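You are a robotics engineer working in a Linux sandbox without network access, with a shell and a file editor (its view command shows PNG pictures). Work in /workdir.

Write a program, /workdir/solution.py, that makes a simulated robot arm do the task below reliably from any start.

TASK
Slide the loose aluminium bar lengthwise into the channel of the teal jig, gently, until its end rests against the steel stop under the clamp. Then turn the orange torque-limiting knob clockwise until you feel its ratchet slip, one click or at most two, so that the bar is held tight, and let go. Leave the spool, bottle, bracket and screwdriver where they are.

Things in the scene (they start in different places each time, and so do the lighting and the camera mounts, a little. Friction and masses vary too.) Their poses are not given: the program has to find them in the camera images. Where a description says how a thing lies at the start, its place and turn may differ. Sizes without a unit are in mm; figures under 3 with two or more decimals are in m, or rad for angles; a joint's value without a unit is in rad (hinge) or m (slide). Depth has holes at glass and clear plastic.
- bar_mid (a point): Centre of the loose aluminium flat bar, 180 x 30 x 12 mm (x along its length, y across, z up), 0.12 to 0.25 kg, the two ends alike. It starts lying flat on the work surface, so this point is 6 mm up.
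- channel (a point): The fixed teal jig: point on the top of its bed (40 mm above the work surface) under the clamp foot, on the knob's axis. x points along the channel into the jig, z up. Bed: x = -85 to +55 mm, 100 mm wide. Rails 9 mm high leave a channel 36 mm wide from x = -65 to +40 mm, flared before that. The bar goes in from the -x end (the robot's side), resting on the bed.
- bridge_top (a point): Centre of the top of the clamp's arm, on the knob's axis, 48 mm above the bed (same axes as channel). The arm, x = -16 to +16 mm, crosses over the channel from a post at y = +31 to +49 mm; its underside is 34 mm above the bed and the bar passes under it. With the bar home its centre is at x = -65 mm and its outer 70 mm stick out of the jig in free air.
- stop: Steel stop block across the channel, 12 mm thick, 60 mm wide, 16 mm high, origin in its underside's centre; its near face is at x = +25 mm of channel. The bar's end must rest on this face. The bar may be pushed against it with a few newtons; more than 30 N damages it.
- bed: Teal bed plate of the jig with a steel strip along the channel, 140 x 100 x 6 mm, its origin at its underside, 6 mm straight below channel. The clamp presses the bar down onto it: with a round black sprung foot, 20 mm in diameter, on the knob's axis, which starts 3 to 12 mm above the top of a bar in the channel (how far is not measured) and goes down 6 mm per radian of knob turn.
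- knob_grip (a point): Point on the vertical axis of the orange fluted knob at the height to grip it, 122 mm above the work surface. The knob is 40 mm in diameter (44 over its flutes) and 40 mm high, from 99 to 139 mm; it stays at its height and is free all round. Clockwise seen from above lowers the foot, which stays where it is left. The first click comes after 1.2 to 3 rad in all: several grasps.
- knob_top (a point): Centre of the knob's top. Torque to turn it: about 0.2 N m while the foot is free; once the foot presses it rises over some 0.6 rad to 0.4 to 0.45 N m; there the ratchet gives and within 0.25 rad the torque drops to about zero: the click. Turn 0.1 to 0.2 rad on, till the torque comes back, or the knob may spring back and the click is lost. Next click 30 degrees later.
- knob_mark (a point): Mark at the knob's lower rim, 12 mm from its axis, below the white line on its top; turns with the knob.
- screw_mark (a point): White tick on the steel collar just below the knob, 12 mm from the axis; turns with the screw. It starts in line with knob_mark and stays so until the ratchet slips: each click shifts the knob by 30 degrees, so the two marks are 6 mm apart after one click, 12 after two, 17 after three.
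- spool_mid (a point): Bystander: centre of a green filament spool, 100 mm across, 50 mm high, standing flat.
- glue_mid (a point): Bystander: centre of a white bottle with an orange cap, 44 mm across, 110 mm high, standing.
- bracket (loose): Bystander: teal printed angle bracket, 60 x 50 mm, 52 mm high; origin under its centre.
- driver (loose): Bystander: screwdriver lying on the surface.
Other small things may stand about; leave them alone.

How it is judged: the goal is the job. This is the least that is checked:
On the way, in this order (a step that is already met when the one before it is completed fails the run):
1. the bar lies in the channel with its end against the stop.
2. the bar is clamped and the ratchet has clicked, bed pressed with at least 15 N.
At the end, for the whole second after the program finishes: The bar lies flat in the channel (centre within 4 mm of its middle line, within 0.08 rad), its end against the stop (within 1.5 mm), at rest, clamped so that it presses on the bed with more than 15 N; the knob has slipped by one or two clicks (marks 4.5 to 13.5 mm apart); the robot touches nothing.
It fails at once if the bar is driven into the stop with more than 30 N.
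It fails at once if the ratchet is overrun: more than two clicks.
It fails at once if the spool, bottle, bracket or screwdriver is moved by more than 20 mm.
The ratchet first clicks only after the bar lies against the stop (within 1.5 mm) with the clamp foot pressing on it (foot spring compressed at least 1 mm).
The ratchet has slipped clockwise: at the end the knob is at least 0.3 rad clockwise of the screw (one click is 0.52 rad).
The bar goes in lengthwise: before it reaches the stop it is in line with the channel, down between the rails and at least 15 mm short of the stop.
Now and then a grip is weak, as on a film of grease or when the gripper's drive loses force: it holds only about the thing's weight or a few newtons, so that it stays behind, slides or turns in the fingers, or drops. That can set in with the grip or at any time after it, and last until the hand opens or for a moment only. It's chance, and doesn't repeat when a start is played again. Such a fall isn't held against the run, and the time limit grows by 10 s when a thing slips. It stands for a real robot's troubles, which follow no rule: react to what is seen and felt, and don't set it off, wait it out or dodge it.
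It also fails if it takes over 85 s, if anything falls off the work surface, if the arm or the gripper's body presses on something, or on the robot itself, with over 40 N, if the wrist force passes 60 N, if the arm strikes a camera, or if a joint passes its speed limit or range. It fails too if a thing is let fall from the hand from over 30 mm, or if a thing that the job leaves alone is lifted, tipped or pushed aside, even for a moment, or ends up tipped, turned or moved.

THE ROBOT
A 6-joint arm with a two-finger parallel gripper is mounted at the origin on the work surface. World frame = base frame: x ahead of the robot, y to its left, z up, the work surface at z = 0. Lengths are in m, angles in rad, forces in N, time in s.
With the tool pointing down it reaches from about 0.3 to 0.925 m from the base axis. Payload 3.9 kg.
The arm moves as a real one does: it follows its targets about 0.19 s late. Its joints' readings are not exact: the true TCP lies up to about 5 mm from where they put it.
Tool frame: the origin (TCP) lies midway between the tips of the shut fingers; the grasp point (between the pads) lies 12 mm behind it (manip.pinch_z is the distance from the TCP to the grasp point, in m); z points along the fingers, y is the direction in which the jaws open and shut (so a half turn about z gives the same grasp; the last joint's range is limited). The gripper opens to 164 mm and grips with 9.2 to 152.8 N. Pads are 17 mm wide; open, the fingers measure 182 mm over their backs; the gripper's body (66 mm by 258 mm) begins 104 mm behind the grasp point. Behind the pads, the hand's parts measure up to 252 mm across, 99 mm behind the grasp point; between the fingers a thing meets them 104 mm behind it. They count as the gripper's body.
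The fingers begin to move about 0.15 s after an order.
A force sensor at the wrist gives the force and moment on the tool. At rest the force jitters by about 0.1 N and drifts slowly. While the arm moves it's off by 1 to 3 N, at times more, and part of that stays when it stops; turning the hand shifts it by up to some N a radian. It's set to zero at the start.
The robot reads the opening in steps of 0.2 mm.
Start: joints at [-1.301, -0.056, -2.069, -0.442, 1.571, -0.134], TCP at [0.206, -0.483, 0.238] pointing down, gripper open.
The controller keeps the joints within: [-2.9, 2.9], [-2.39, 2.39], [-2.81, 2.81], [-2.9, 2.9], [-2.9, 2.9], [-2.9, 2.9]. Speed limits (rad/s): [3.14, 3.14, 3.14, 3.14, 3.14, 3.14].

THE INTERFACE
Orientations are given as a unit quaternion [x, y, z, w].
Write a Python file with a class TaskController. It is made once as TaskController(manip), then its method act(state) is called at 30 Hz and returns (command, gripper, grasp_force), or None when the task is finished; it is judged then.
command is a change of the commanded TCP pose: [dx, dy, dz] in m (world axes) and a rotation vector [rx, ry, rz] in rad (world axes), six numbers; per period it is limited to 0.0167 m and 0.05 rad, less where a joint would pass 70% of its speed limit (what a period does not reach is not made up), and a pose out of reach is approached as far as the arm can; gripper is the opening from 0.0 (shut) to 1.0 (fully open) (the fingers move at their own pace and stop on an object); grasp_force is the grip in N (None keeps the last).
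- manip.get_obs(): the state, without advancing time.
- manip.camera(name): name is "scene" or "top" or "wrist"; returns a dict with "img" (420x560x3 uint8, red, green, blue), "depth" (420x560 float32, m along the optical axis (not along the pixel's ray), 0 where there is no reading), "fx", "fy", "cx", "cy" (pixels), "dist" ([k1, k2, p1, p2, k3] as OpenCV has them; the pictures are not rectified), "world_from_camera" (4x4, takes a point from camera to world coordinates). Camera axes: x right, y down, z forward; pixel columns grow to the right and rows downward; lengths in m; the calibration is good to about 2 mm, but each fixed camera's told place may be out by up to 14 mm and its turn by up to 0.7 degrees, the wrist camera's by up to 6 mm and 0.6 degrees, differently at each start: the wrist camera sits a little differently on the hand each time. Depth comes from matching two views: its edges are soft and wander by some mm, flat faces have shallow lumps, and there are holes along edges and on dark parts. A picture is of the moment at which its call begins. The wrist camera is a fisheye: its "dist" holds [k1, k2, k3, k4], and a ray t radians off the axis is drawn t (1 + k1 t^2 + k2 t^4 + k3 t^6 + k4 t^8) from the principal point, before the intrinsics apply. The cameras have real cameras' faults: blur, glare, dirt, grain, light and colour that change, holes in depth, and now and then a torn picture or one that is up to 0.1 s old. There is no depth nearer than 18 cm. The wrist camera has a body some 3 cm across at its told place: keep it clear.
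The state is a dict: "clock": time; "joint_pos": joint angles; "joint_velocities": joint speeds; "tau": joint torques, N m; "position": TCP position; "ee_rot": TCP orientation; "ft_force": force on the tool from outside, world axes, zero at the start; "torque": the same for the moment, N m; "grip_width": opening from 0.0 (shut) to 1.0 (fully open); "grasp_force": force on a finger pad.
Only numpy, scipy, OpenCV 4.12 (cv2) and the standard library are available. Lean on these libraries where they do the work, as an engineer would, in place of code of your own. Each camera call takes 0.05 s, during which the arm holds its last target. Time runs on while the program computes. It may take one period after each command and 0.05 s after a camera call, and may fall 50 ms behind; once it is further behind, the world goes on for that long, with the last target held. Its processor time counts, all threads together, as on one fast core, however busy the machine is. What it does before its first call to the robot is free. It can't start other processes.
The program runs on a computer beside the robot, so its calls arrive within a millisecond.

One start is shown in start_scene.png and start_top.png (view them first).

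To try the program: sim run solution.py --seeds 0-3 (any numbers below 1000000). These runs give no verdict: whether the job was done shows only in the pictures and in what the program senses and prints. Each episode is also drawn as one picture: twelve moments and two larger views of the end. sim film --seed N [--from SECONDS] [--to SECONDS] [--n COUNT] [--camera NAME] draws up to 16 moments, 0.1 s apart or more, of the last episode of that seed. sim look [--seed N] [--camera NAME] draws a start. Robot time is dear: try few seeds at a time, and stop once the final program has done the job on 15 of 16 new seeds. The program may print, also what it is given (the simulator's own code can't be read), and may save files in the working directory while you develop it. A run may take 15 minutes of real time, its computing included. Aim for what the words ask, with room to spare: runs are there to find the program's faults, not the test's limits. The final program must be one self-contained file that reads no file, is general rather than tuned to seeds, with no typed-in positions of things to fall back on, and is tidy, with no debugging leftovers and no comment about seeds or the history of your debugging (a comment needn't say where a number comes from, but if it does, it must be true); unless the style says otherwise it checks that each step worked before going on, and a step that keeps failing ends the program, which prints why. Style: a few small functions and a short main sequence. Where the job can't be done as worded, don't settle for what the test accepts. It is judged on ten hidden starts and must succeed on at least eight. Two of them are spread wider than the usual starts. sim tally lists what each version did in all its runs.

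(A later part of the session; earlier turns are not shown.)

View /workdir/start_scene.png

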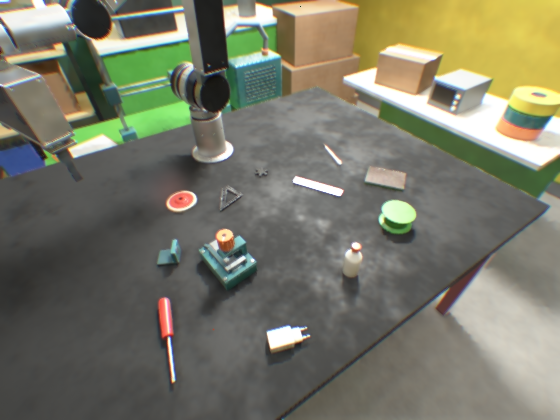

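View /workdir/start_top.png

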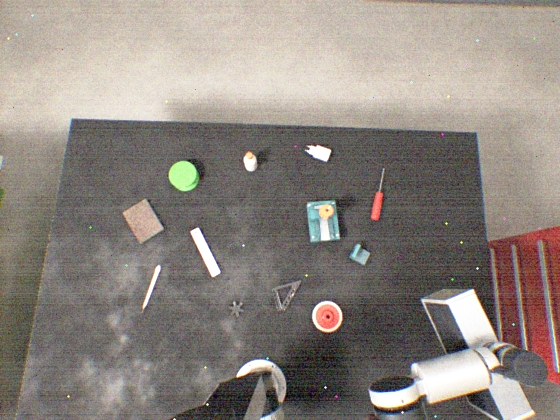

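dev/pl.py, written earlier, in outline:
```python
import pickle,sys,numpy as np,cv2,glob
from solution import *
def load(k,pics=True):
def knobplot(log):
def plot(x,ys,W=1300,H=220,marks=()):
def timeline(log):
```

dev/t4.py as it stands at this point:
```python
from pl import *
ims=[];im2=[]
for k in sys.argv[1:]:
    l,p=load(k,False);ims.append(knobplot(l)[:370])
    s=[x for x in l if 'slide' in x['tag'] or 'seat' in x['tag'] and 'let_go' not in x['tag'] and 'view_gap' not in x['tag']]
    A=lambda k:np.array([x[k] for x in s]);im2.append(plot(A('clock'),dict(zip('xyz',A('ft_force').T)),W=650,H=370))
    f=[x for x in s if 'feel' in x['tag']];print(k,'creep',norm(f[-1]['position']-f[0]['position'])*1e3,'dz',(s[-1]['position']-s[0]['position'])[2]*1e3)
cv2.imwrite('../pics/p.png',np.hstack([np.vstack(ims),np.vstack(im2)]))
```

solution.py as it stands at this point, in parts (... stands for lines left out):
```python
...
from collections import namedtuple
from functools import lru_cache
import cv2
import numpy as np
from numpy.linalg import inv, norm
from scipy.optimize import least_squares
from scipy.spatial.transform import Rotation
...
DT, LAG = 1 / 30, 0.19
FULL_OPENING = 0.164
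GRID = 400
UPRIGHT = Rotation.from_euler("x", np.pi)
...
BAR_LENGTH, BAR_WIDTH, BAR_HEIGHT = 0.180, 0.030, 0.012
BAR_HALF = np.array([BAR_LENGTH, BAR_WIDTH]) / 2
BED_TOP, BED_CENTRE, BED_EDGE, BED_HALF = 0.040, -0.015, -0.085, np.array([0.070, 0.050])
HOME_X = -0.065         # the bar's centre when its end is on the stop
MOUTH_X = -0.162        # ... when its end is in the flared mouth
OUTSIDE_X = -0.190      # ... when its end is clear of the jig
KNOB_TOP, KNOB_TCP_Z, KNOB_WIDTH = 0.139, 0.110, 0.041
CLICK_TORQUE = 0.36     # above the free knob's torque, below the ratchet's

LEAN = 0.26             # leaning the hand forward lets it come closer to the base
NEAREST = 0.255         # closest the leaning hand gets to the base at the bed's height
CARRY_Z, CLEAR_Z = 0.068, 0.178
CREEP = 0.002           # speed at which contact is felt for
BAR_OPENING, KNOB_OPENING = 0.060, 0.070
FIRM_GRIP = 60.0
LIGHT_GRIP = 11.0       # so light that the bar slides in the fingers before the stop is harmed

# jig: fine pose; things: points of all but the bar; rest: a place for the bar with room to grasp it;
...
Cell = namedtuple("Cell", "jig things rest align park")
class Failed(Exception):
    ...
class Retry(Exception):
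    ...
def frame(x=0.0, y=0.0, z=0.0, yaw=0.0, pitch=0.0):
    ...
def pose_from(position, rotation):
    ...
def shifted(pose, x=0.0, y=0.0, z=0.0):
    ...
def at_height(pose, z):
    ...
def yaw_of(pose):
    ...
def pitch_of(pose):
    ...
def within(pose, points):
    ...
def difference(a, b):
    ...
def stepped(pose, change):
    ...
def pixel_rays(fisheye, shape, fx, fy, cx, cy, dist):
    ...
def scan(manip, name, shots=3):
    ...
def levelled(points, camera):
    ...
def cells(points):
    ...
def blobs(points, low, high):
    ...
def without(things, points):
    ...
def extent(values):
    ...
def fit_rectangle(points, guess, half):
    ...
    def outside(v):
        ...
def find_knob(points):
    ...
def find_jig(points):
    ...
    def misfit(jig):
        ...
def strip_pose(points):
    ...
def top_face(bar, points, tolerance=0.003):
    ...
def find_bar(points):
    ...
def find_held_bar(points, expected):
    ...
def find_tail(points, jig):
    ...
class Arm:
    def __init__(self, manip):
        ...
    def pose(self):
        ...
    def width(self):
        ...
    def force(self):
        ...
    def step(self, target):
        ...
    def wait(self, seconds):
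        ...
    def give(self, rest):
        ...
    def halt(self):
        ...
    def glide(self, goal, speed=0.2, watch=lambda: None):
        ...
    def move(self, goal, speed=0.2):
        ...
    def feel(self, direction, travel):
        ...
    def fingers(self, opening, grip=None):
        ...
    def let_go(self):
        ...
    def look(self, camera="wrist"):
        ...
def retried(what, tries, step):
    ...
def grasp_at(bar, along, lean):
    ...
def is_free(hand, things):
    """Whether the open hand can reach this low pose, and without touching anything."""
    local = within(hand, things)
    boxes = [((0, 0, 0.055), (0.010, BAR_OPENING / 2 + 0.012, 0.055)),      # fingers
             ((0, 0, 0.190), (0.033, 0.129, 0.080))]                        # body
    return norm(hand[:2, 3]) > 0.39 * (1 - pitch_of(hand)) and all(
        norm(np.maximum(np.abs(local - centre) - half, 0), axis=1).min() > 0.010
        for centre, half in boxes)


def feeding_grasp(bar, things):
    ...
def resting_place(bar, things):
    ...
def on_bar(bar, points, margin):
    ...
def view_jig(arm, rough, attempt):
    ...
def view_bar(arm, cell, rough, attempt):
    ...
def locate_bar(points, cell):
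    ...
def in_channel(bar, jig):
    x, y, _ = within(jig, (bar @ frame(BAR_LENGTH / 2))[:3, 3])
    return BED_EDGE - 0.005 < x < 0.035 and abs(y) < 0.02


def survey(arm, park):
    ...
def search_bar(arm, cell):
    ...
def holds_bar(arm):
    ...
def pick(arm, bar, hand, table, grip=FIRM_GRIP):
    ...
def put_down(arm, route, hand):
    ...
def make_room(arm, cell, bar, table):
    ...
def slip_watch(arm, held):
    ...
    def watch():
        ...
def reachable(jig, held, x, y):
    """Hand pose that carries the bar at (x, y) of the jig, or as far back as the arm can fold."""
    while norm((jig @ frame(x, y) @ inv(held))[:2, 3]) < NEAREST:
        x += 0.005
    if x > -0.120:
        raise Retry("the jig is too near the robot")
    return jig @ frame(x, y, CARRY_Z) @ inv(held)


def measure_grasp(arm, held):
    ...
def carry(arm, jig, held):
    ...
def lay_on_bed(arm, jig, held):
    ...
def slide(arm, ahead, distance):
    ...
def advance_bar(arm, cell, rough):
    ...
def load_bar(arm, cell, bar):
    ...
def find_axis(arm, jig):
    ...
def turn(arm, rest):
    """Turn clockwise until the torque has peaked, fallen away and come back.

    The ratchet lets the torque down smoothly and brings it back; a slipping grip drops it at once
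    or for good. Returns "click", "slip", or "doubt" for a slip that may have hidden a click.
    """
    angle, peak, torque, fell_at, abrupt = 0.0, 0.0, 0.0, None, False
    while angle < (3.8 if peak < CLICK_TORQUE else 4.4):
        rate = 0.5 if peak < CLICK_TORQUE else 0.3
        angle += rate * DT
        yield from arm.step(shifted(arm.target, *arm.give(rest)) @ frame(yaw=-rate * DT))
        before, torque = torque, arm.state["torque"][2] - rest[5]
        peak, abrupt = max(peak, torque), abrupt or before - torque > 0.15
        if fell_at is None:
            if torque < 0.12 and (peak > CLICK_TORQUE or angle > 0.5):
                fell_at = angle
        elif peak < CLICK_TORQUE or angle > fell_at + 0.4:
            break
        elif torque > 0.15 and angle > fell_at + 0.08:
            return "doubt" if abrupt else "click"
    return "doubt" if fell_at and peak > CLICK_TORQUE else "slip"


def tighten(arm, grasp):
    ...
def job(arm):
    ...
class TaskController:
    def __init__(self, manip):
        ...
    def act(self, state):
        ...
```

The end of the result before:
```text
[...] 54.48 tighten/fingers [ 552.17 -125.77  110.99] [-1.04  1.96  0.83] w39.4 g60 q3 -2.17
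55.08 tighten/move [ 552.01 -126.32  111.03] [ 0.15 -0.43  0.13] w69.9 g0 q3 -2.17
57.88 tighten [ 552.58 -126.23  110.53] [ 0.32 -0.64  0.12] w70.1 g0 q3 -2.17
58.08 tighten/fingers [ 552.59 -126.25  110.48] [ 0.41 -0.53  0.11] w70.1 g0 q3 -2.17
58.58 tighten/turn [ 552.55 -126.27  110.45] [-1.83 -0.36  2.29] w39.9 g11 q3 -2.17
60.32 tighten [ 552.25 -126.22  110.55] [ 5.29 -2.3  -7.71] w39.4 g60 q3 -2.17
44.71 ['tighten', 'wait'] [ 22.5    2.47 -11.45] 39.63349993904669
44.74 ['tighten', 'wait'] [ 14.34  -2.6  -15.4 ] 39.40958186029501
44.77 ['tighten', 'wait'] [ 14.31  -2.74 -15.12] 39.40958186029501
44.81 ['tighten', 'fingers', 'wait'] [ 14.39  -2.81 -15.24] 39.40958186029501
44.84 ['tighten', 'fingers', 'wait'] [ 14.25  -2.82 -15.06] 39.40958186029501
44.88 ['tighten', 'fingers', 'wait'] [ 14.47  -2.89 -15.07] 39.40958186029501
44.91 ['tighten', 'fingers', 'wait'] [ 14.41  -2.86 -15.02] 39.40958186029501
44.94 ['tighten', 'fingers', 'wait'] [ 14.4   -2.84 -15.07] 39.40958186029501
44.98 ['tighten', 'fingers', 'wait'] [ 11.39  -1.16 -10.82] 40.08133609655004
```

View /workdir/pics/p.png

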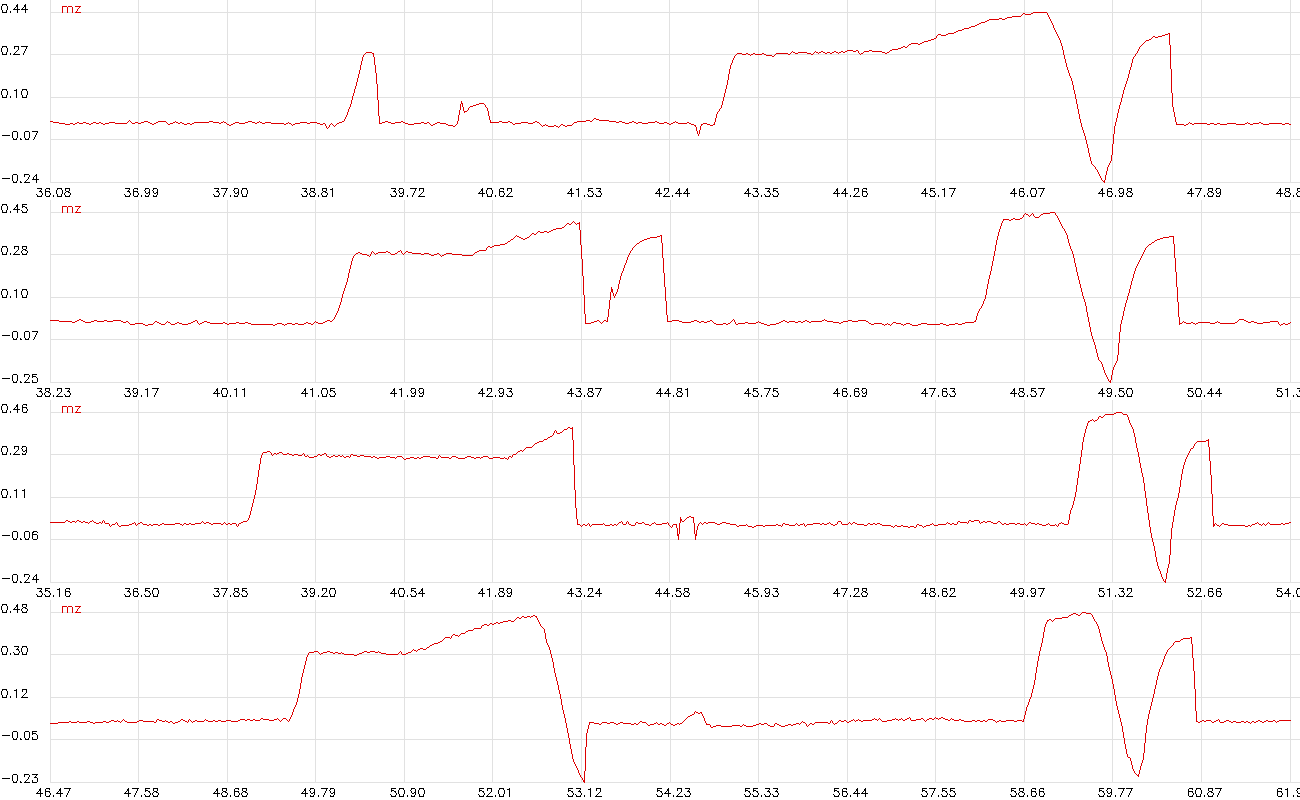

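```bash
cd /workdir; python3 - <<'E'
s=open('solution.py').read()
def rep(a,b):
    global s
    assert s.count(a)==1,a
    s=s.replace(a,b)
rep('''    x, y, _ = within(jig, (bar @ frame(BAR_LENGTH / 2))[:3, 3])
    return BED_EDGE - 0.005 < x < 0.035 and abs(y) < 0.02''','''    x, y, z = within(jig, (bar @ frame(BAR_LENGTH / 2))[:3, 3])
    return x > BED_EDGE - 0.005 and abs(y) < 0.02 and z > BED_TOP - 0.005''')
rep('raise Retry("the jig is too near the robot")','raise Failed("the jig is too near the robot")')
rep('''        peak, abrupt = max(peak, torque), abrupt or before - torque > 0.15
''','''        if torque > peak:
            peak, abrupt = torque, False
        elif before - torque > 0.15 or arm.state["grasp_force"] < FIRM_GRIP / 2:
            abrupt = True
''')
rep('''    return norm(hand[:2, 3]) > 0.39 * (1 - pitch_of(hand)) and all(''','''    nearest = NEAREST_UPRIGHT * (1 - pitch_of(hand))
    return norm(hand[:2, 3]) > nearest and all(''')
rep('''NEAREST = 0.255         # closest the leaning hand gets to the base at the bed's height
''','''NEAREST_LEANING = 0.255     # closest the leaning hand gets to the base at the bed's height
NEAREST_UPRIGHT = 0.39      # closest the upright hand gets to it at the table
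''')
rep("< NEAREST:","< NEAREST_LEANING:")
rep("SLIDE","SLIDE") if False else None
open('solution.py','w').write(s)
E
cat solution.py
```

```text
"""Slide the bar into the jig's channel up to the stop, then tighten the knob by one click.

Things are found by shape in the depth pictures: roughly with the top camera, finely with the
wrist camera. The stop and the click are felt with the wrist sensor. Poses are 4x4 matrices.
The hand's frame is the tool frame turned upright: x towards the camera, y along the jaws, z up.
Steps that move the robot are generators which yield one command per period.
"""
from collections import namedtuple
from functools import lru_cache

import cv2
import numpy as np
from numpy.linalg import inv, norm
from scipy.optimize import least_squares
from scipy.spatial.transform import Rotation

cv2.setNumThreads(1)

DT, LAG = 1 / 30, 0.19
FULL_OPENING = 0.164
GRID = 400
UPRIGHT = Rotation.from_euler("x", np.pi)

# The bar's frame is at the centre of its underside, the jig's on the table under the knob.
BAR_LENGTH, BAR_WIDTH, BAR_HEIGHT = 0.180, 0.030, 0.012
BAR_HALF = np.array([BAR_LENGTH, BAR_WIDTH]) / 2
BED_TOP, BED_CENTRE, BED_EDGE, BED_HALF = 0.040, -0.015, -0.085, np.array([0.070, 0.050])
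HOME_X = -0.065         # the bar's centre when its end is on the stop
MOUTH_X = -0.162        # ... when its end is in the flared mouth
OUTSIDE_X = -0.190      # ... when its end is clear of the jig
KNOB_TOP, KNOB_TCP_Z, KNOB_WIDTH = 0.139, 0.110, 0.041
CLICK_TORQUE = 0.36     # above the free knob's torque, below the ratchet's

LEAN = 0.26             # leaning the hand forward lets it come closer to the base
NEAREST_LEANING = 0.255     # closest the leaning hand gets to the base at the bed's height
NEAREST_UPRIGHT = 0.39      # closest the upright hand gets to it at the table
CARRY_Z, CLEAR_Z = 0.068, 0.178
CREEP = 0.002           # speed at which contact is felt for
BAR_OPENING, KNOB_OPENING = 0.060, 0.070
FIRM_GRIP = 60.0
LIGHT_GRIP = 11.0       # so light that the bar slides in the fingers before the stop is harmed

# jig: fine pose; things: points of all but the bar; rest: a place for the bar with room to grasp it;
# align: from the top camera's world to the wrist camera's; park: hand pose out of the top camera's way.
Cell = namedtuple("Cell", "jig things rest align park")


class Failed(Exception):
    """The job cannot go on."""


class Retry(Exception):
    """A step went wrong and can be tried again."""


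# ---------------------------------------------------------------- geometry

def frame(x=0.0, y=0.0, z=0.0, yaw=0.0, pitch=0.0):
    return pose_from([x, y, z], Rotation.from_euler("ZY", [yaw, pitch]))


def pose_from(position, rotation):
    pose = np.eye(4)
    pose[:3, :3], pose[:3, 3] = rotation.as_matrix(), position
    return pose


def shifted(pose, x=0.0, y=0.0, z=0.0):
    return frame(x, y, z) @ pose


def at_height(pose, z):
    return shifted(pose, z=z - pose[2, 3])


def yaw_of(pose):
    return np.arctan2(pose[1, 0], pose[0, 0])


def pitch_of(pose):
    return -np.arcsin(pose[2, 0])


def within(pose, points):
    """The points in the frame of the pose."""
    return (points - pose[:3, 3]) @ pose[:3, :3]


def difference(a, b):
    """Translation and rotation vector from pose a to pose b, in world axes."""
    return np.r_[b[:3, 3] - a[:3, 3], Rotation.from_matrix(b[:3, :3] @ a[:3, :3].T).as_rotvec()]


def stepped(pose, change):
    turn = Rotation.from_rotvec(change[3:]) * Rotation.from_matrix(pose[:3, :3])
    return pose_from(pose[:3, 3] + change[:3], turn)


# ---------------------------------------------------------------- seeing

@lru_cache
def pixel_rays(fisheye, shape, fx, fy, cx, cy, dist):
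    pixels = np.dstack(np.meshgrid(np.arange(shape[1]), np.arange(shape[0]))).astype(float)
    undistort = cv2.fisheye.undistortPoints if fisheye else cv2.undistortPoints
    matrix = np.array([[fx, 0, cx], [0, fy, cy], [0, 0, 1]])
    xy = undistort(pixels.reshape(-1, 1, 2), matrix, np.array(dist)).reshape(-1, 2)
    return np.c_[xy, np.ones(len(xy))]


def scan(manip, name, shots=3):
    """World points from the median of some depth pictures, and the camera's pose."""
    pictures = [manip.camera(name) for _ in range(shots)]
    last = pictures[-1]
    rays = pixel_rays(name == "wrist", last["depth"].shape,
                      *(last[key] for key in ("fx", "fy", "cx", "cy")), tuple(last["dist"]))
    depth = np.sort([p["depth"].ravel() for p in pictures], axis=0)[shots // 2]
    good = (depth > 0) & (np.abs(rays[:, 0]) < 1) & (np.abs(rays[:, 1]) < 1.5)
    camera = last["world_from_camera"]
    return (rays[good] * depth[good, None]) @ camera[:3, :3].T + camera[:3, 3], camera


def levelled(points, camera):
    """The points turned about the camera and lowered to make the table z = 0, and by how much."""
    eye = camera[:3, 3]
    table = points[::7][np.abs(points[::7, 2]) < 0.03] - eye
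    if len(table) < 200:
        raise Retry("the table is not in view")
    basis = np.c_[table[:, :2], np.ones(len(table))]
    plane = np.array([0, 0, np.median(table[:, 2])])
    for tolerance in (0.010, 0.005, 0.003):
        near = np.abs(table[:, 2] - basis @ plane) < tolerance
        plane = np.linalg.lstsq(basis[near], table[near, 2], rcond=None)[0]
    turn = Rotation.from_rotvec([-plane[1], plane[0], 0])
    return turn.apply(points - eye) + [eye[0], eye[1], -plane[2]], eye[2] + plane[2]


def cells(points):
    """Each point's square in a 5 mm grid round the robot."""
    return tuple(np.clip(points[:, :2] / 0.005 + GRID / 2, 0, GRID - 1).astype(int).T)


def blobs(points, low, high):
    """Connected groups of the points between two heights, within the arm's working area."""
    radius = norm(points[:, :2], axis=1)
    points = points[(points[:, 2] > low) & (points[:, 2] < high) & (radius > 0.15) & (radius < 1)]
    grid = np.zeros((GRID, GRID), np.uint8)
    grid[cells(points)] = 1
    labels = cv2.connectedComponents(grid)[1][cells(points)]
    return [points[labels == k] for k in np.flatnonzero(np.bincount(labels) > 25)]


def without(things, points):
    """The points that stand higher than the known things."""
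    heights = np.zeros((GRID, GRID))
    np.maximum.at(heights, cells(things), things[:, 2])
    return points[points[:, 2] > cv2.dilate(heights, None)[cells(points)] + 0.004]


def extent(values):
    """Ends of an evenly filled range, ignoring strays."""
    low, high = np.percentile(values, [2, 98])
    return low - (high - low) / 48, high + (high - low) / 48


def fit_rectangle(points, guess, half):
    """Flat pose near the guess at which a rectangle of known size best contains the points."""
    points = within(guess, points[::len(points) // 3000 + 1])

    def outside(v):
        xy = within(frame(v[0], v[1], yaw=v[2]), points)[:, :2]
        return np.maximum(np.abs(xy) - (half - 0.0015), 0).ravel()

    v = least_squares(outside, np.zeros(3), loss="soft_l1", f_scale=0.002,
                      x_scale=[0.001, 0.001, 0.02], max_nfev=25).x
    return guess @ frame(v[0], v[1], yaw=v[2])


def find_knob(points):
    """Centre of the knob's top: a disc at the knob's height with the jig's bed round it."""
    bed = points[np.abs(points[:, 2] - BED_TOP) < 0.012]
    for blob in blobs(points, KNOB_TOP - 0.012, KNOB_TOP + 0.012):
        centre = blob.mean(axis=0)
        spread = np.median(norm((blob - centre)[:, :2], axis=1))
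        if 0.010 < spread < 0.020 and np.sum(norm((bed - centre)[:, :2], axis=1) < 0.06) > len(blob):
            return centre
    raise Retry("the knob is not in view")


def find_jig(points):
    knob = find_knob(points)
    bed = min(blobs(points, BED_TOP - 0.005, KNOB_TOP + 0.012),
              key=lambda blob: norm((blob - knob)[:, :2], axis=1).min())
    bed = bed[bed[:, 2] < BED_TOP + 0.004]
    centre, _, angle = cv2.minAreaRect(bed[:, :2].astype(np.float32))
    fits = [fit_rectangle(bed, frame(*centre, yaw=np.radians(angle + turn)), BED_HALF)
            @ frame(-BED_CENTRE) for turn in (0, 90, 180, 270)]

    def misfit(jig):
        beyond = np.abs(within(jig @ frame(BED_CENTRE), bed)[:, :2]) - BED_HALF
        return norm(within(jig, knob)[:2]) + np.percentile(beyond.max(axis=1), 98).clip(0)

    jig = min(fits, key=misfit)
    if misfit(jig) > 0.010:
        raise Retry("the jig does not match its shape")
    return jig


def strip_pose(points):
    """Pose of the bar's underside from points on its top face, x pointing away from the robot."""
    centre = points.mean(axis=0)
    axis = np.linalg.eigh(np.cov(points[:, :2].T))[1][:, 1]
    axis *= np.sign(axis @ centre[:2])
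    pose = frame(*centre, yaw=np.arctan2(axis[1], axis[0]))
    x, _, z = within(pose, points).T
    line = least_squares(lambda v: np.polyval(v, x) - z, [0, np.median(z)],
                         loss="cauchy", f_scale=0.001).x
    return pose @ frame(z=line[1], pitch=-np.arctan(line[0])) @ frame(z=-BAR_HEIGHT)


def top_face(bar, points, tolerance=0.003):
    return points[np.abs(within(bar, points)[:, 2] - BAR_HEIGHT) < tolerance]


def find_bar(points):
    """Pose of the bar lying on the table, or partly on some flat thing."""
    found = []
    for blob in blobs(points, 0.007, 0.045):
        if not 0.15 < norm(np.ptp(blob[:, :2], axis=0)) < 0.25:
            continue
        pose = strip_pose(blob[::len(blob) // 1000 + 1])
        face = top_face(pose, blob, 0.004)
        if len(face) > 0.5 * len(blob):
            (rear, front), (right, left) = map(extent, within(pose, face).T[:2])
            lowest = min((pose @ frame(x))[2, 3] for x in (rear, front))
            misfit = abs(left - right - BAR_WIDTH) + abs(front - rear - BAR_LENGTH) / 2 + abs(lowest) / 2
            if misfit < 0.012:
                found.append((misfit, pose, face))
    if not found:
        raise Retry("the bar is not in view")
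    _, pose, face = min(found, key=lambda f: f[0])
    bar = fit_rectangle(face, pose, BAR_HALF)
    on_table = abs(pitch_of(bar)) < 0.025 and bar[2, 3] < 0.004
    return frame(*bar[:2, 3], yaw=yaw_of(bar)) if on_table else bar


def find_held_bar(points, expected):
    """Pose of the bar in the hand. Its end is too near for depth, so x stays as expected."""
    x, y, z = within(expected, points).T
    near = points[(x > -0.03) & (x < 0.09) & (np.abs(y) < 0.028) & (np.abs(z - BAR_HEIGHT) < 0.012)]
    if len(near) < 400 or np.ptp(within(expected, near)[:, 0]) < 0.05:
        raise Retry("the bar has slipped in the fingers")
    near = near[::len(near) // 1000 + 1]
    pose = strip_pose(near)
    pose = fit_rectangle(top_face(pose, near), pose, np.array([1.0, BAR_WIDTH / 2]))
    if norm(difference(expected, pose)[3:]) > 0.15:
        raise Retry("the bar has turned in the fingers")
    return pose @ frame(within(pose, expected[:3, 3])[0])


def find_tail(points, jig):
    """Pose of a bar that sticks out of the channel, level or tipped over the bed's edge, or None."""
    x, y, z = within(jig, points).T
    out, drop = BED_EDGE - x, BED_TOP + BAR_HEIGHT - z
    near = (out > 0.02) & (out < 0.06) & (np.abs(y) < 0.010) & (z > 0.02) & (z < 0.06)
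    if near.sum() < 30:
        return None
    slope = np.median(drop[near] / out[near])
    tail = (out > 0.008) & (out * slope < BED_TOP + 0.002) & (out < BAR_LENGTH) & (np.abs(y) < 0.025)
    tail &= np.abs(drop - slope * out) < 0.003
    if tail.sum() < near.sum():
        return None
    rear = extent(out[tail])[1]
    end = frame(BED_EDGE - rear, np.mean(extent(y[tail])), BED_TOP - slope * rear, pitch=-np.arctan(slope))
    return jig @ end @ frame(BAR_LENGTH / 2)


# ---------------------------------------------------------------- the arm

class Arm:
    def __init__(self, manip):
        self.manip = manip
        self.state = manip.get_obs()
        self.target = self.pose
        self.opening, self.grip = BAR_OPENING, FIRM_GRIP
        self.camera_z_error = None      # the arm's height of a thing less the wrist camera's
        self.camera_y_error = 0.0       # the same along the jaws

    @property
    def pose(self):
        return pose_from(self.state["position"], Rotation.from_quat(self.state["ee_rot"]) * UPRIGHT)

    @property
    def width(self):
        return self.state["grip_width"] * FULL_OPENING

    @property
    def force(self):
        return np.array(self.state["ft_force"])

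    def step(self, target):
        change, self.target = difference(self.target, target), target
        yield change, self.opening / FULL_OPENING, self.grip

    def wait(self, seconds):
        """Hold still. Returns the mean force and moment."""
        readings = []
        for _ in range(round(seconds / DT)):
            yield from self.step(self.target)
            readings.append(np.r_[self.force, self.state["torque"]])
        return np.mean(readings, axis=0)

    def give(self, rest):
        """How far to give way in one period to the force felt on top of the resting one."""
        load = self.force - rest[:3]
        return load * max(0, 1 - 1.0 / max(norm(load), 1e-6)) * 1e-4 * DT

    def halt(self):
        """Take back the part of the command that the arm has not yet followed."""
        ahead = self.target[:3, 3] - self.pose[:3, 3]
        yield from self.step(shifted(self.target, *np.clip(-ahead, -0.009, 0.009)))

    def glide(self, goal, speed=0.2, watch=lambda: None):
        """Go straight to the goal, unless something is in the way."""
        start, before = self.target, self.force
        change = difference(start, goal)
        count = int(max(norm(change[:3]) / speed, norm(change[3:]) / 0.8, 0.3) / DT)
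        for share in (1 - np.cos(np.linspace(0, np.pi, count + 1)[1:])) / 2:
            yield from self.step(stepped(start, share * change))
            if norm(self.force - before) > 14:
                yield from self.halt()
                raise Retry("the hand met resistance")
            watch()

    def move(self, goal, speed=0.2):
        """Glide to the goal and come to rest, making up what the controller left out."""
        for _ in range(3):
            yield from self.glide(goal, speed)
            for pause in (0.45, 0.3):
                yield from self.wait(pause)
                error = difference(self.pose, goal)
                if norm(error[:3]) < 0.002 and norm(error[3:]) < 0.01:
                    return
            self.target = self.pose
        raise Retry("a pose is out of reach")

    def feel(self, direction, travel):
        """Creep along the direction until something pushes back. Returns whether it did."""
        rest = (yield from self.wait(0.15))[:3]
        for _ in range(int(travel / (CREEP * DT))):
            yield from self.step(shifted(self.target, *(direction * CREEP * DT)))
            if (rest - self.force) @ direction > 2.5:
                yield from self.step(shifted(self.target, *(direction * -CREEP * LAG)))
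                return True
        return False

    def fingers(self, opening, grip=None):
        self.opening, self.grip = opening, grip or self.grip
        yield from self.wait(0.3)
        for _ in range(20):
            before = self.width
            yield from self.wait(0.1)
            if abs(self.width - before) < 0.0005:
< truncated lines 363-374 >
..."""Run step(attempt) until it works."""
    for attempt in range(tries):
        try:
            return (yield from step(attempt))
        except Retry as trouble:
            print(f"{what}: {trouble}")
    raise Retry(f"{what} failed {tries} times")


# ---------------------------------------------------------------- choosing a grasp

def grasp_at(bar, along, lean):
    return frame(*(bar @ frame(along, z=0.004))[:3, 3], yaw_of(bar), lean)


def is_free(hand, things):
    """Whether the open hand can reach this low pose, and without touching anything."""
    local = within(hand, things)
    boxes = [((0, 0, 0.055), (0.010, BAR_OPENING / 2 + 0.012, 0.055)),      # fingers
             ((0, 0, 0.190), (0.033, 0.129, 0.080))]                        # body
    nearest = NEAREST_UPRIGHT * (1 - pitch_of(hand))
    return norm(hand[:2, 3]) > nearest and all(
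        norm(np.maximum(np.abs(local - centre) - half, 0), axis=1).min() > 0.010
        for centre, half in boxes)


def feeding_grasp(bar, things):
    """A grasp from which the bar can be slid all the way home, or None if there is no room."""
    hands = [grasp_at(bar, along, LEAN) for along in (-0.050, -0.065, -0.042)]
    return next((hand for hand in hands if is_free(hand, things)), None)


def resting_place(bar, things):
    """The nearest clear place beside the bar that leaves room for a feeding grasp."""
    for side in sorted(np.arange(-0.12, 0.13, 0.02), key=abs):
        place = bar @ frame(y=side)
        if not on_bar(place, things, 0.015).any() and all(
                feeding_grasp(place @ frame(y=d), things) is not None for d in (-0.01, 0.01)):
            return place
    return bar


def on_bar(bar, points, margin):
    return (np.abs(within(bar, points)[:, :2]) < BAR_HALF + margin).all(axis=1)


# ---------------------------------------------------------------- looking around

def view_jig(arm, rough, attempt):
    yield from arm.move(rough @ frame(-0.115, 0.012 * attempt, CLEAR_Z, pitch=LEAN), 0.3)
    return find_jig(arm.look()[0])


def view_bar(arm, cell, rough, attempt):
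    """Fine bar pose, and the table's height as the wrist camera reports it."""
    spot = frame(*rough[:2, 3], yaw=yaw_of(rough)) @ frame(-0.05, 0.015 * attempt, CLEAR_Z, pitch=LEAN)
    yield from arm.move(spot, 0.3)
    points, table = arm.look()
    return locate_bar(points[on_bar(rough, points, 0.04)], cell), table


def locate_bar(points, cell):
    bar = find_tail(points, cell.jig)
    return find_bar(without(cell.things, points)) if bar is None else bar


def in_channel(bar, jig):
    x, y, z = within(jig, (bar @ frame(BAR_LENGTH / 2))[:3, 3])
    return x > BED_EDGE - 0.005 and abs(y) < 0.02 and z > BED_TOP - 0.005


def survey(arm, park):
    """The cell, and the bar's rough pose."""
    yield from arm.move(park, 0.3)
    points, _ = arm.look("top")
    rough = find_jig(points)
    bar = find_bar(points)
    things = np.vstack(blobs(points, 0.008, 0.16))
    things = things[~on_bar(bar, things, 0.008)]
    jig = yield from retried("viewing the jig", 3, lambda n: view_jig(arm, rough, n))
    align = frame(*(jig - rough)[:3, 3])
    things, bar = things + align[:3, 3], align @ bar
    return Cell(jig, things, resting_place(bar, things), align, park), bar


def search_bar(arm, cell):
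    """Let go and find the bar again: under the hand, or else with the top camera's view cleared."""
    yield from arm.let_go()
    yield from arm.wait(0.5)
    points, _ = arm.look()
    try:
        return locate_bar(points[norm(within(arm.pose, points)[:, :2], axis=1) < 0.25], cell)
    except Retry:
        yield from arm.move(cell.park, 0.3)
        return locate_bar(arm.look("top")[0] + cell.align[:3, 3], cell)


# ---------------------------------------------------------------- the bar

def holds_bar(arm):
    return abs(arm.width - BAR_WIDTH) < 0.003


def pick(arm, bar, hand, table, grip=FIRM_GRIP):
    """Grasp the bar and return its pose in the hand. The first time, feel for the table."""
    hand = hand @ frame(y=arm.camera_y_error)
    yield from arm.glide(shifted(hand, z=0.04))
    if arm.camera_z_error is None:
        corner = 0.0085 * np.sin(pitch_of(hand))
        yield from arm.move(at_height(hand, min(table + 0.008, 0.006) + corner), 0.05)
        if not (yield from arm.feel(np.array([0, 0, -1.0]), 0.016)):
            raise Retry("the fingertips did not find the table")
        arm.camera_z_error = arm.pose[2, 3] - corner - table
    yield from arm.move(shifted(hand, z=table + arm.camera_z_error), 0.05)
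    yield from arm.fingers(0, grip)
    if not holds_bar(arm):
        raise Retry("the fingers did not close on the bar")
    return inv(hand) @ bar


def put_down(arm, route, hand):
    """Take the bar, if it is still held, along the route and lower it to the hand pose given."""
    for waypoint in route:
        if holds_bar(arm):
            yield from arm.glide(waypoint, 0.15)
    if holds_bar(arm):
        yield from arm.move(arm.target)
        yield from arm.glide(shifted(hand, z=0.012), 0.08)
        arm.grip = LIGHT_GRIP
        yield from arm.move(shifted(hand, z=0.002), 0.02)


def make_room(arm, cell, bar, table):
    """Take the bar wherever there is room for the hand and lay it at its resting place."""
    hands = [grasp_at(bar, along, lean) for along in (0, -0.025, 0.025, -0.05, 0.05, -0.07, 0.07)
             for lean in (LEAN, 0)]
    hands = [h for h in hands if is_free(h, cell.things) and is_free(cell.rest @ inv(bar) @ h, cell.things)]
    if not hands:
        raise Failed("there is no room to grasp the bar")
    held = yield from pick(arm, bar, hands[0], table)
    down = shifted(cell.rest @ inv(held), z=table + arm.camera_z_error)
    up, across = shifted(arm.target, z=CARRY_Z), cell.jig[:3, 1]
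    aside = shifted(up, *across * ((down - up)[:3, 3] @ across))
    yield from put_down(arm, [up, aside, shifted(down, z=CARRY_Z)], down)


def slip_watch(arm, held):
    """A check to call each period while carrying: is the bar still where it was in the hand?"""
    camera = arm.manip.camera("wrist")["world_from_camera"]
    in_view = inv(camera) @ shifted(arm.pose @ held, z=-arm.camera_z_error)
    grasp_x = inv(held)[0, 3]
    last = arm.state["clock"]

    def watch():
        nonlocal last
        if not holds_bar(arm):
            raise Retry("the bar has dropped")
        if arm.state["clock"] > last + 0.4:
            last = arm.state["clock"]
            for _ in range(2):
                points, camera = scan(arm.manip, "wrist", shots=1)
                x, y, z = within(camera @ in_view, points).T
                if np.sum((np.abs(x - grasp_x - 0.075) < 0.025) & (np.abs(y) < 0.025)
                          & (np.abs(z - BAR_HEIGHT) < 0.008)) > 300:
                    return
            raise Retry("the bar has slipped in the fingers")

    return watch


def reachable(jig, held, x, y):
    """Hand pose that carries the bar at (x, y) of the jig, or as far back as the arm can fold."""
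    while norm((jig @ frame(x, y) @ inv(held))[:2, 3]) < NEAREST_LEANING:
        x += 0.005
    if x > -0.120:
        raise Failed("the jig is too near the robot")
    return jig @ frame(x, y, CARRY_Z) @ inv(held)


def measure_grasp(arm, held):
    """The bar's pose in the hand as the wrist camera sees it."""
    yield from arm.move(arm.target)
    points, table = arm.look()
    seen = find_held_bar(points, shifted(arm.pose @ held, z=-table - arm.camera_z_error))
    arm.camera_y_error = within(seen, arm.pose[:3, 3])[1]
    return inv(arm.pose) @ seen


def carry(arm, jig, held):
    """Take the bar up, back, across and over the mouth; if it slips, lay it back where it was."""
    start, watch, way_back = arm.target, slip_watch(arm, held), []
    side = within(jig, (start @ held)[:3, 3])[1]
    try:
        for waypoint in (shifted(start, z=CARRY_Z), reachable(jig, held, OUTSIDE_X, side),
                         reachable(jig, held, OUTSIDE_X, 0)):
            yield from arm.glide(waypoint, 0.15, watch)
            way_back.insert(0, waypoint)
        measured = yield from measure_grasp(arm, held)
        yield from arm.glide(reachable(jig, held, MOUTH_X, 0), 0.1)
    except Retry:
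        yield from put_down(arm, way_back, start)
        raise
    return measured


def lay_on_bed(arm, jig, held):
    """Line the bar up with its end on the bed; it levels itself in the light grip. Returns its x."""
    bar, grasp_x = arm.target @ held, inv(held)[0, 3]
    level = frame(*(bar @ frame(grasp_x))[:3, 3], yaw_of(bar)) @ frame(-grasp_x)
    x = within(jig, level[:3, 3])[0]
    arm.grip = LIGHT_GRIP
    yield from arm.move(jig @ frame(x, z=BED_TOP + 0.0012) @ inv(level) @ arm.target, 0.035)
    return x


def slide(arm, ahead, distance):
    """Slide the bar along the channel, slowing down and giving way to the bed and the rails."""
    rest = yield from arm.wait(0.15)
    speed = 0
    while distance > 0:
        speed = min(speed + 0.1 * DT, 0.04, CREEP + 1.5 * distance)
        distance -= speed * DT
        give = arm.give(rest)
        yield from arm.step(shifted(arm.target, *(give + ahead * (speed * DT - give @ ahead))))
        if not holds_bar(arm):
            raise Retry("the bar has dropped")
        if (rest[:3] - arm.force) @ ahead > 5:
            yield from arm.halt()
            raise Retry("the bar met something before the stop was due")
    yield from arm.wait(0.2)


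def advance_bar(arm, cell, rough):
    """Take the bar from where it lies towards the stop. Returns whether the stop was felt."""
    bar, table = yield from retried("viewing the bar", 3, lambda n: view_bar(arm, cell, rough, n))
    hand = feeding_grasp(bar, cell.things)
    if hand is not None and in_channel(bar, cell.jig):
        yield from pick(arm, bar, hand, table, LIGHT_GRIP)
        held, margin = inv(arm.target) @ bar, 0.007
    elif hand is not None and abs(pitch_of(bar)) < 0.025:
        held = yield from pick(arm, bar, hand, table)
        held, margin = (yield from carry(arm, cell.jig, held)), 0.004
    else:
        yield from make_room(arm, cell, bar, table)
        return False
    x = yield from lay_on_bed(arm, cell.jig, held)
    yield from slide(arm, cell.jig[:3, 0], HOME_X - x - margin)
    felt = yield from arm.feel(cell.jig[:3, 0], margin + 0.005)
    yield from arm.wait(0.3)
    return felt


def load_bar(arm, cell, bar):
    """Work on the bar until feel and sight agree that it is against the stop."""
    for _ in range(6):
        try:
            felt = yield from advance_bar(arm, cell, bar)
        except Retry as trouble:
            print(f"loading the bar: {trouble}")
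            felt = False
        bar = yield from retried("searching for the bar", 2, lambda n: search_bar(arm, cell))
        x, y, z = within(cell.jig, bar[:3, 3])
        if felt and x > HOME_X - 0.003 and abs(y) < 0.004 and abs(z - BED_TOP) < 0.003:
            print(f"the bar is on the stop, seen {(x - HOME_X) * 1000:+.1f} mm along, {y * 1000:+.1f} across")
            return
    raise Failed("the bar does not come to rest on the stop")


# ---------------------------------------------------------------- the knob

def find_axis(arm, jig):
    """Grasp pose on the knob, from two views with the hand turned to cancel the camera's offset."""
    seen, turns = [], []
    for yaw in np.arctan2(jig[1, 3], jig[0, 3]) + np.array([-0.1, 1.9]):
        yield from arm.move(frame(*jig[:2, 3], CLEAR_Z, yaw) @ frame(-0.025))
        points, camera = scan(arm.manip, "wrist")
        level, _ = levelled(points, camera)
        offset = level - find_knob(level)
        top = points[(norm(offset[:, :2], axis=1) < 0.03) & (np.abs(offset[:, 2] - 0.003) < 0.006)]
        seen.append(complex(*top[:, :2].mean(axis=0)))
        turns.append(np.exp(1j * yaw_of(arm.pose)))
    axis = seen[0] - turns[0] * (seen[0] - seen[1]) / (turns[0] - turns[1])
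    if abs(axis - complex(*jig[:2, 3])) > 0.015:
        raise Retry("the views of the knob disagree")
    return frame(axis.real, axis.imag, KNOB_TCP_Z, yaw)


def turn(arm, rest):
    """Turn clockwise until the torque has peaked, fallen away and come back.

    The ratchet lets the torque down smoothly and brings it back; a slipping grip drops it at once
    or for good. Returns "click", "slip", or "doubt" for a slip that may have hidden a click.
    """
    angle, peak, torque, fell_at, abrupt = 0.0, 0.0, 0.0, None, False
    while angle < (3.8 if peak < CLICK_TORQUE else 4.4):
        rate = 0.5 if peak < CLICK_TORQUE else 0.3
        angle += rate * DT
        yield from arm.step(shifted(arm.target, *arm.give(rest)) @ frame(yaw=-rate * DT))
        before, torque = torque, arm.state["torque"][2] - rest[5]
        if torque > peak:
            peak, abrupt = torque, False
        elif before - torque > 0.15 or arm.state["grasp_force"] < FIRM_GRIP / 2:
            abrupt = True
        if fell_at is None:
            if torque < 0.12 and (peak > CLICK_TORQUE or angle > 0.5):
                fell_at = angle
        elif peak < CLICK_TORQUE or angle > fell_at + 0.4:
            break
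        elif torque > 0.15 and angle > fell_at + 0.08:
            return "doubt" if abrupt else "click"
    return "doubt" if fell_at and peak > CLICK_TORQUE else "slip"


def tighten(arm, grasp):
    """Grasp and turn until a click is certain, or two may have passed."""
    yield from arm.fingers(KNOB_OPENING)
    yield from arm.glide(at_height(grasp, CLEAR_Z))
    outcomes = []
    while "click" not in outcomes and outcomes.count("doubt") < 2 and len(outcomes) < 5:
        while arm.state["joint_pos"][5] > 0.5:
            yield from arm.move(arm.target @ frame(yaw=1.5))
        yield from arm.move(grasp, 0.08)
        rest = yield from arm.wait(0.2)
        yield from arm.fingers(0, LIGHT_GRIP)
        if abs(arm.width - KNOB_WIDTH) < 0.006:
            arm.grip = FIRM_GRIP
            outcomes.append((yield from turn(arm, rest)))
            yield from arm.wait(0.3)
        else:
            outcomes.append("missed")
        print(f"turning the knob: {outcomes[-1]}")
        yield from arm.fingers(KNOB_OPENING)
    yield from arm.move(at_height(arm.target, CLEAR_Z))
    if "click" not in outcomes:
        raise Failed("no clear click was felt")


# ---------------------------------------------------------------- the job

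def job(arm):
    park = arm.target
    cell, bar = yield from retried("the survey", 3, lambda n: survey(arm, park))
    yield from load_bar(arm, cell, bar)
    grasp = yield from retried("finding the knob", 3, lambda n: find_axis(arm, cell.jig))
    yield from tighten(arm, grasp)


class TaskController:
    def __init__(self, manip):
        self.arm = Arm(manip)
        self.steps = job(self.arm)

    def act(self, state):
        self.arm.state = state
        try:
            return next(self.steps, None)
        except (Failed, Retry) as reason:
            print(f"Giving up: {reason}")
            return None
```

```bash
cd /workdir; python3 - <<'E'
s=open('solution.py').read()
def rep(a,b):
    global s
    assert s.count(a)==1,a
    s=s.replace(a,b)
rep('''        yield from arm.move(arm.target)
        yield from arm.glide(shifted(hand, z=0.012), 0.08)
''','''        yield from arm.move(arm.target)
        arm.grip = 2 * LIGHT_GRIP
        yield from arm.glide(shifted(hand, z=0.012), 0.08)
''')
rep("< 0.06) > len(blob):","< 0.06) > len(blob) / 2:")
rep("# so light that the bar slides in the fingers before the stop is harmed","# lets the bar settle in the fingers and limits the push on the stop")
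rep('''LEAN = 0.26             # leaning''','''LEAN = 0.26                 # leaning''')
rep("CREEP = 0.002           #","CREEP = 0.002               #")
rep("LIGHT_GRIP = 11.0       #","LIGHT_GRIP = 11.0           #")
rep("GRID = 400\n","GRID = 400              # squares along each side of the height map\n")
rep('''        load = self.force - rest[:3]
        return load * max(0, 1 - 1.0 / max(norm(load), 1e-6)) * 1e-4 * DT''','''        load = self.force - rest[:3]
        return load * (1 - DEADBAND / max(norm(load), DEADBAND)) * COMPLIANCE * DT''')
rep("BAR_OPENING, KNOB_OPENING =","COMPLIANCE, DEADBAND = 1e-4, 1.0    # giving way: m/s per N, beyond so many N\nBAR_OPENING, KNOB_OPENING =")
rep('''        while arm.state["joint_pos"][5] > 0.5:
''','''        while arm.state["joint_pos"][5] > 0.5:      # unwind in stages, so as to go the right way round
''')
open('solution.py','w').write(s)
E
cat > dev/t7.py <<'E'
from pl import *
class M:
    def __init__(s,p): s.p=list(p)
    def camera(s,n): return s.p.pop(0)[2]
for f in sorted(glob.glob('/workdir/data/r_*/')):
    pics=[pickle.load(open(x,'rb')) for x in sorted(glob.glob(f+'*'))[:9]]
    P,_=levelled(*scan(M(pics[3:]),'wrist'));j=find_jig(P);x,y,z=within(j,P).T
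    r=(x>-.06)&(x<-.035)&(abs(z-.049)<.002)&(abs(y)<.035)
    bed=(abs(z-.04)<.004)&(abs(x+.015)<.07)&(abs(y)<.05)
    print(f[-7:-1],within(j,find_knob(P))[:2]*1e3,'railmid %.1f'%((np.mean(y[r&(y>0)])+np.mean(y[r&(y<0)]))*500),bed.sum())
E
cd dev; python3 t7.py
cat > reach.py <<'E'
import sys; sys.path.insert(0,'/workdir')
from solution import *
import solution
def job(arm):
    yield from arm.move(frame(.32,-.1,.15,0,LEAN),.3)
    for r,z,yaw in((.255,.072,-.3),(.255,.044,-.3),(.255,.044,.3),(.255,.044,-.9),(.285,.03,-.3)):
        try: yield from arm.move(frame(r*np.cos(-.3),r*np.sin(-.3),z,yaw,LEAN),.1)
        except Retry as e: print(e)
        print(r,z,yaw,arm.state['joint_pos'].round(2),arm.force.round(1))
solution.job=job
E
cd ..; sim run dev/reach.py --seeds 2
```

```text
108923 [-0.03  0.07] railmid -0.0 2762
108925 [0.06 0.31] railmid 0.2 2649
108929 [-0.1   0.82] railmid -0.1 2840
108932 [0.23 0.33] railmid 0.4 2686
251982 [0.27 0.45] railmid 0.2 2647
314916 [0.28 0.24] railmid 0.5 2696
314952 [0.33 0.62] railmid 0.4 2665
314961 [0.1 0.1] railmid -0.1 2741
315018 [0.27 0.11] railmid 0.4 2713
358901 [-0.02  0.11] railmid 0.3 2825
360083 [0.12 0.38] railmid 0.4 2778
362294 [0.24 0.71] railmid -0.1 2679
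402850 [0.37 0.07] railmid -0.3 2713
497558 [-0.02  0.52] railmid -0.3 2725
497594 [0.39 0.47] railmid 0.8 2722
497595 [0.07 0.16] railmid 0.1 2825
497648 [-0.17  0.03] railmid 0.6 2853
665966 [0.04 0.17] railmid 0.2 2879
665989 [-0.05  0.58] railmid -0.1 2722
665996 [0.14 0.46] railmid 0.2 2729
666086 [-0.15  0.44] railmid 0.5 2763
seed 2: ran (9.93 s)
  peaks (forces smoothed over 0.04 s; joint_speed as a share of its limit): {'wrist_N': 2.05, 'joint_speed': 0.32}
  printed:
    0.255 0.072 -0.3 [-0.51 -0.35 -2.69 -0.52  1.52 -0.21] [ 0.3 -0.1  0.1]
    0.255 0.044 -0.3 [-0.51 -0.23 -2.75 -0.7   1.52 -0.21] [0.2 0.  0.2]
    0.255 0.044 0.3 [-0.38 -0.22 -2.8  -0.81  1.41 -0.67] [-0.3  0.1  0.1]
    0.255 0.044 -0.9 [-0.66 -0.27 -2.77 -0.69  1.63  0.23] [-0.1 -0.   0.1]
    0.285 0.03 -0.3 [-0.5  -0.06 -2.71 -0.83  1.52 -0.19] [ 0.1 -0.2 -0.2]
seed 2 drawn, picture: /workdir/pics/film_68_2.png
1 run
```

```bash
cd /workdir; sed -i 's/NEAREST_LEANING = 0.255/NEAREST_LEANING = 0.262/' solution.py; cat > dev/marks.py <<'E'
import sys,time; sys.path.insert(0,'/workdir')
from solution import *
import solution as S
job0=S.job; fg=S.feeding_grasp; adv=S.advance_bar; n=[0]
def advance(arm,cell,rough):
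    n[0]+=1
    S.feeding_grasp=(lambda *a:None) if n[0]==1 else fg
    return (yield from adv(arm,cell._replace(rest=cell.rest@frame(y=.03)),rough))
S.advance_bar=advance
def px(c,P):
    p=within(c['world_from_camera'],P);K=np.array([[c['fx'],0,c['cx']],[0,c['fy'],c['cy']],[0,0,1]])
    return cv2.fisheye.distortPoints((p[:,:2]/p[:,2:])[None].copy(),K,np.array(c['dist']))[0]
def job(arm):
    yield from job0(arm)
    print('done',arm.state['clock'])
    k=arm.target[:2,3];rad=np.arctan2(k[1],k[0])
    yield from arm.move(frame(*k,.18,rad)@frame(-.05))
    c=arm.manip.camera('wrist');kn=find_knob(scan(arm.manip,'wrist')[0]+[0,0,0]) if 0 else None
    P,cam=scan(arm.manip,'wrist');L,_=levelled(P,cam);o=L-find_knob(L);ctr=P[(norm(o[:,:2],axis=1)<.03)&(abs(o[:,2])<.004)].mean(0)
    a=np.linspace(-np.pi,np.pi,120);u=np.round(px(c,ctr+.013*np.c_[np.cos(a),np.sin(a),0*a])).astype(int)
    phi=a[np.argmax(cv2.GaussianBlur(c['img'],(3,3),0)[u[:,1],u[:,0],2])]; print('line at',phi-rad)
    yaw=rad+np.clip(phi+.26-rad,-1.0,1.0)
    yield from arm.move(frame(*k,.22,yaw)@frame(-.1,pitch=.5))
    yield from arm.move(frame(*k,.165,yaw)@frame(-.11,pitch=1.15),.1)
    cs=[arm.manip.camera('wrist') for _ in range(4)];u=px(cs[0],np.array([[*k,.1]]))[0].astype(int)
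    im=np.mean([x['img'] for x in cs],0).astype(np.uint8)[u[1]-60:u[1]+60,u[0]-60:u[0]+60,::-1][::-1,::-1]
    cv2.imwrite('/workdir/pics/m_%d.png'%(time.time()*1000),cv2.resize(im,None,fx=5,fy=5,interpolation=cv2.INTER_CUBIC))
S.job=job
E
sim run dev/marks.py --seeds 40-42 | grep -v drawn; python3 -c "
import cv2,glob,numpy as np
cv2.imwrite('pics/p.png',np.hstack([cv2.imread(f) for f in sorted(glob.glob('pics/m_*'))]))"
```

View /workdir/pics/p.png

```text
seed 40: ran (53.83 s, 0.07 s of it while the program computed)
  peaks (forces smoothed over 0.04 s; joint_speed as a share of its limit): {'wrist_N': 10.81, 'joint_speed': 0.41}
  printed:
    the bar is on the stop, seen +1.4 mm along, +0.2 across
    turning the knob: click
    done 47.9333
    line at 3.3567689712426096
seed 41: ran (52.73 s, 0.08 s of it while the program computed)
  peaks (forces smoothed over 0.04 s; joint_speed as a share of its limit): {'wrist_N': 11.7, 'joint_speed': 0.41}
  printed:
    the bar is on the stop, seen +0.8 mm along, -0.1 across
    turning the knob: click
    done 47.1333
    line at -2.6345356464463183
seed 42: ran (59.48 s, 0.08 s of it while the program computed)
  peaks (forces smoothed over 0.04 s; joint_speed as a share of its limit): {'wrist_N': 13.74, 'joint_speed': 0.45}
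  printed:
    loading the bar: the bar has dropped
    the bar is on the stop, seen +1.5 mm along, +0.7 across
    turning the knob: click
    done 53.9167
    line at -2.502445278182579
3 run
```

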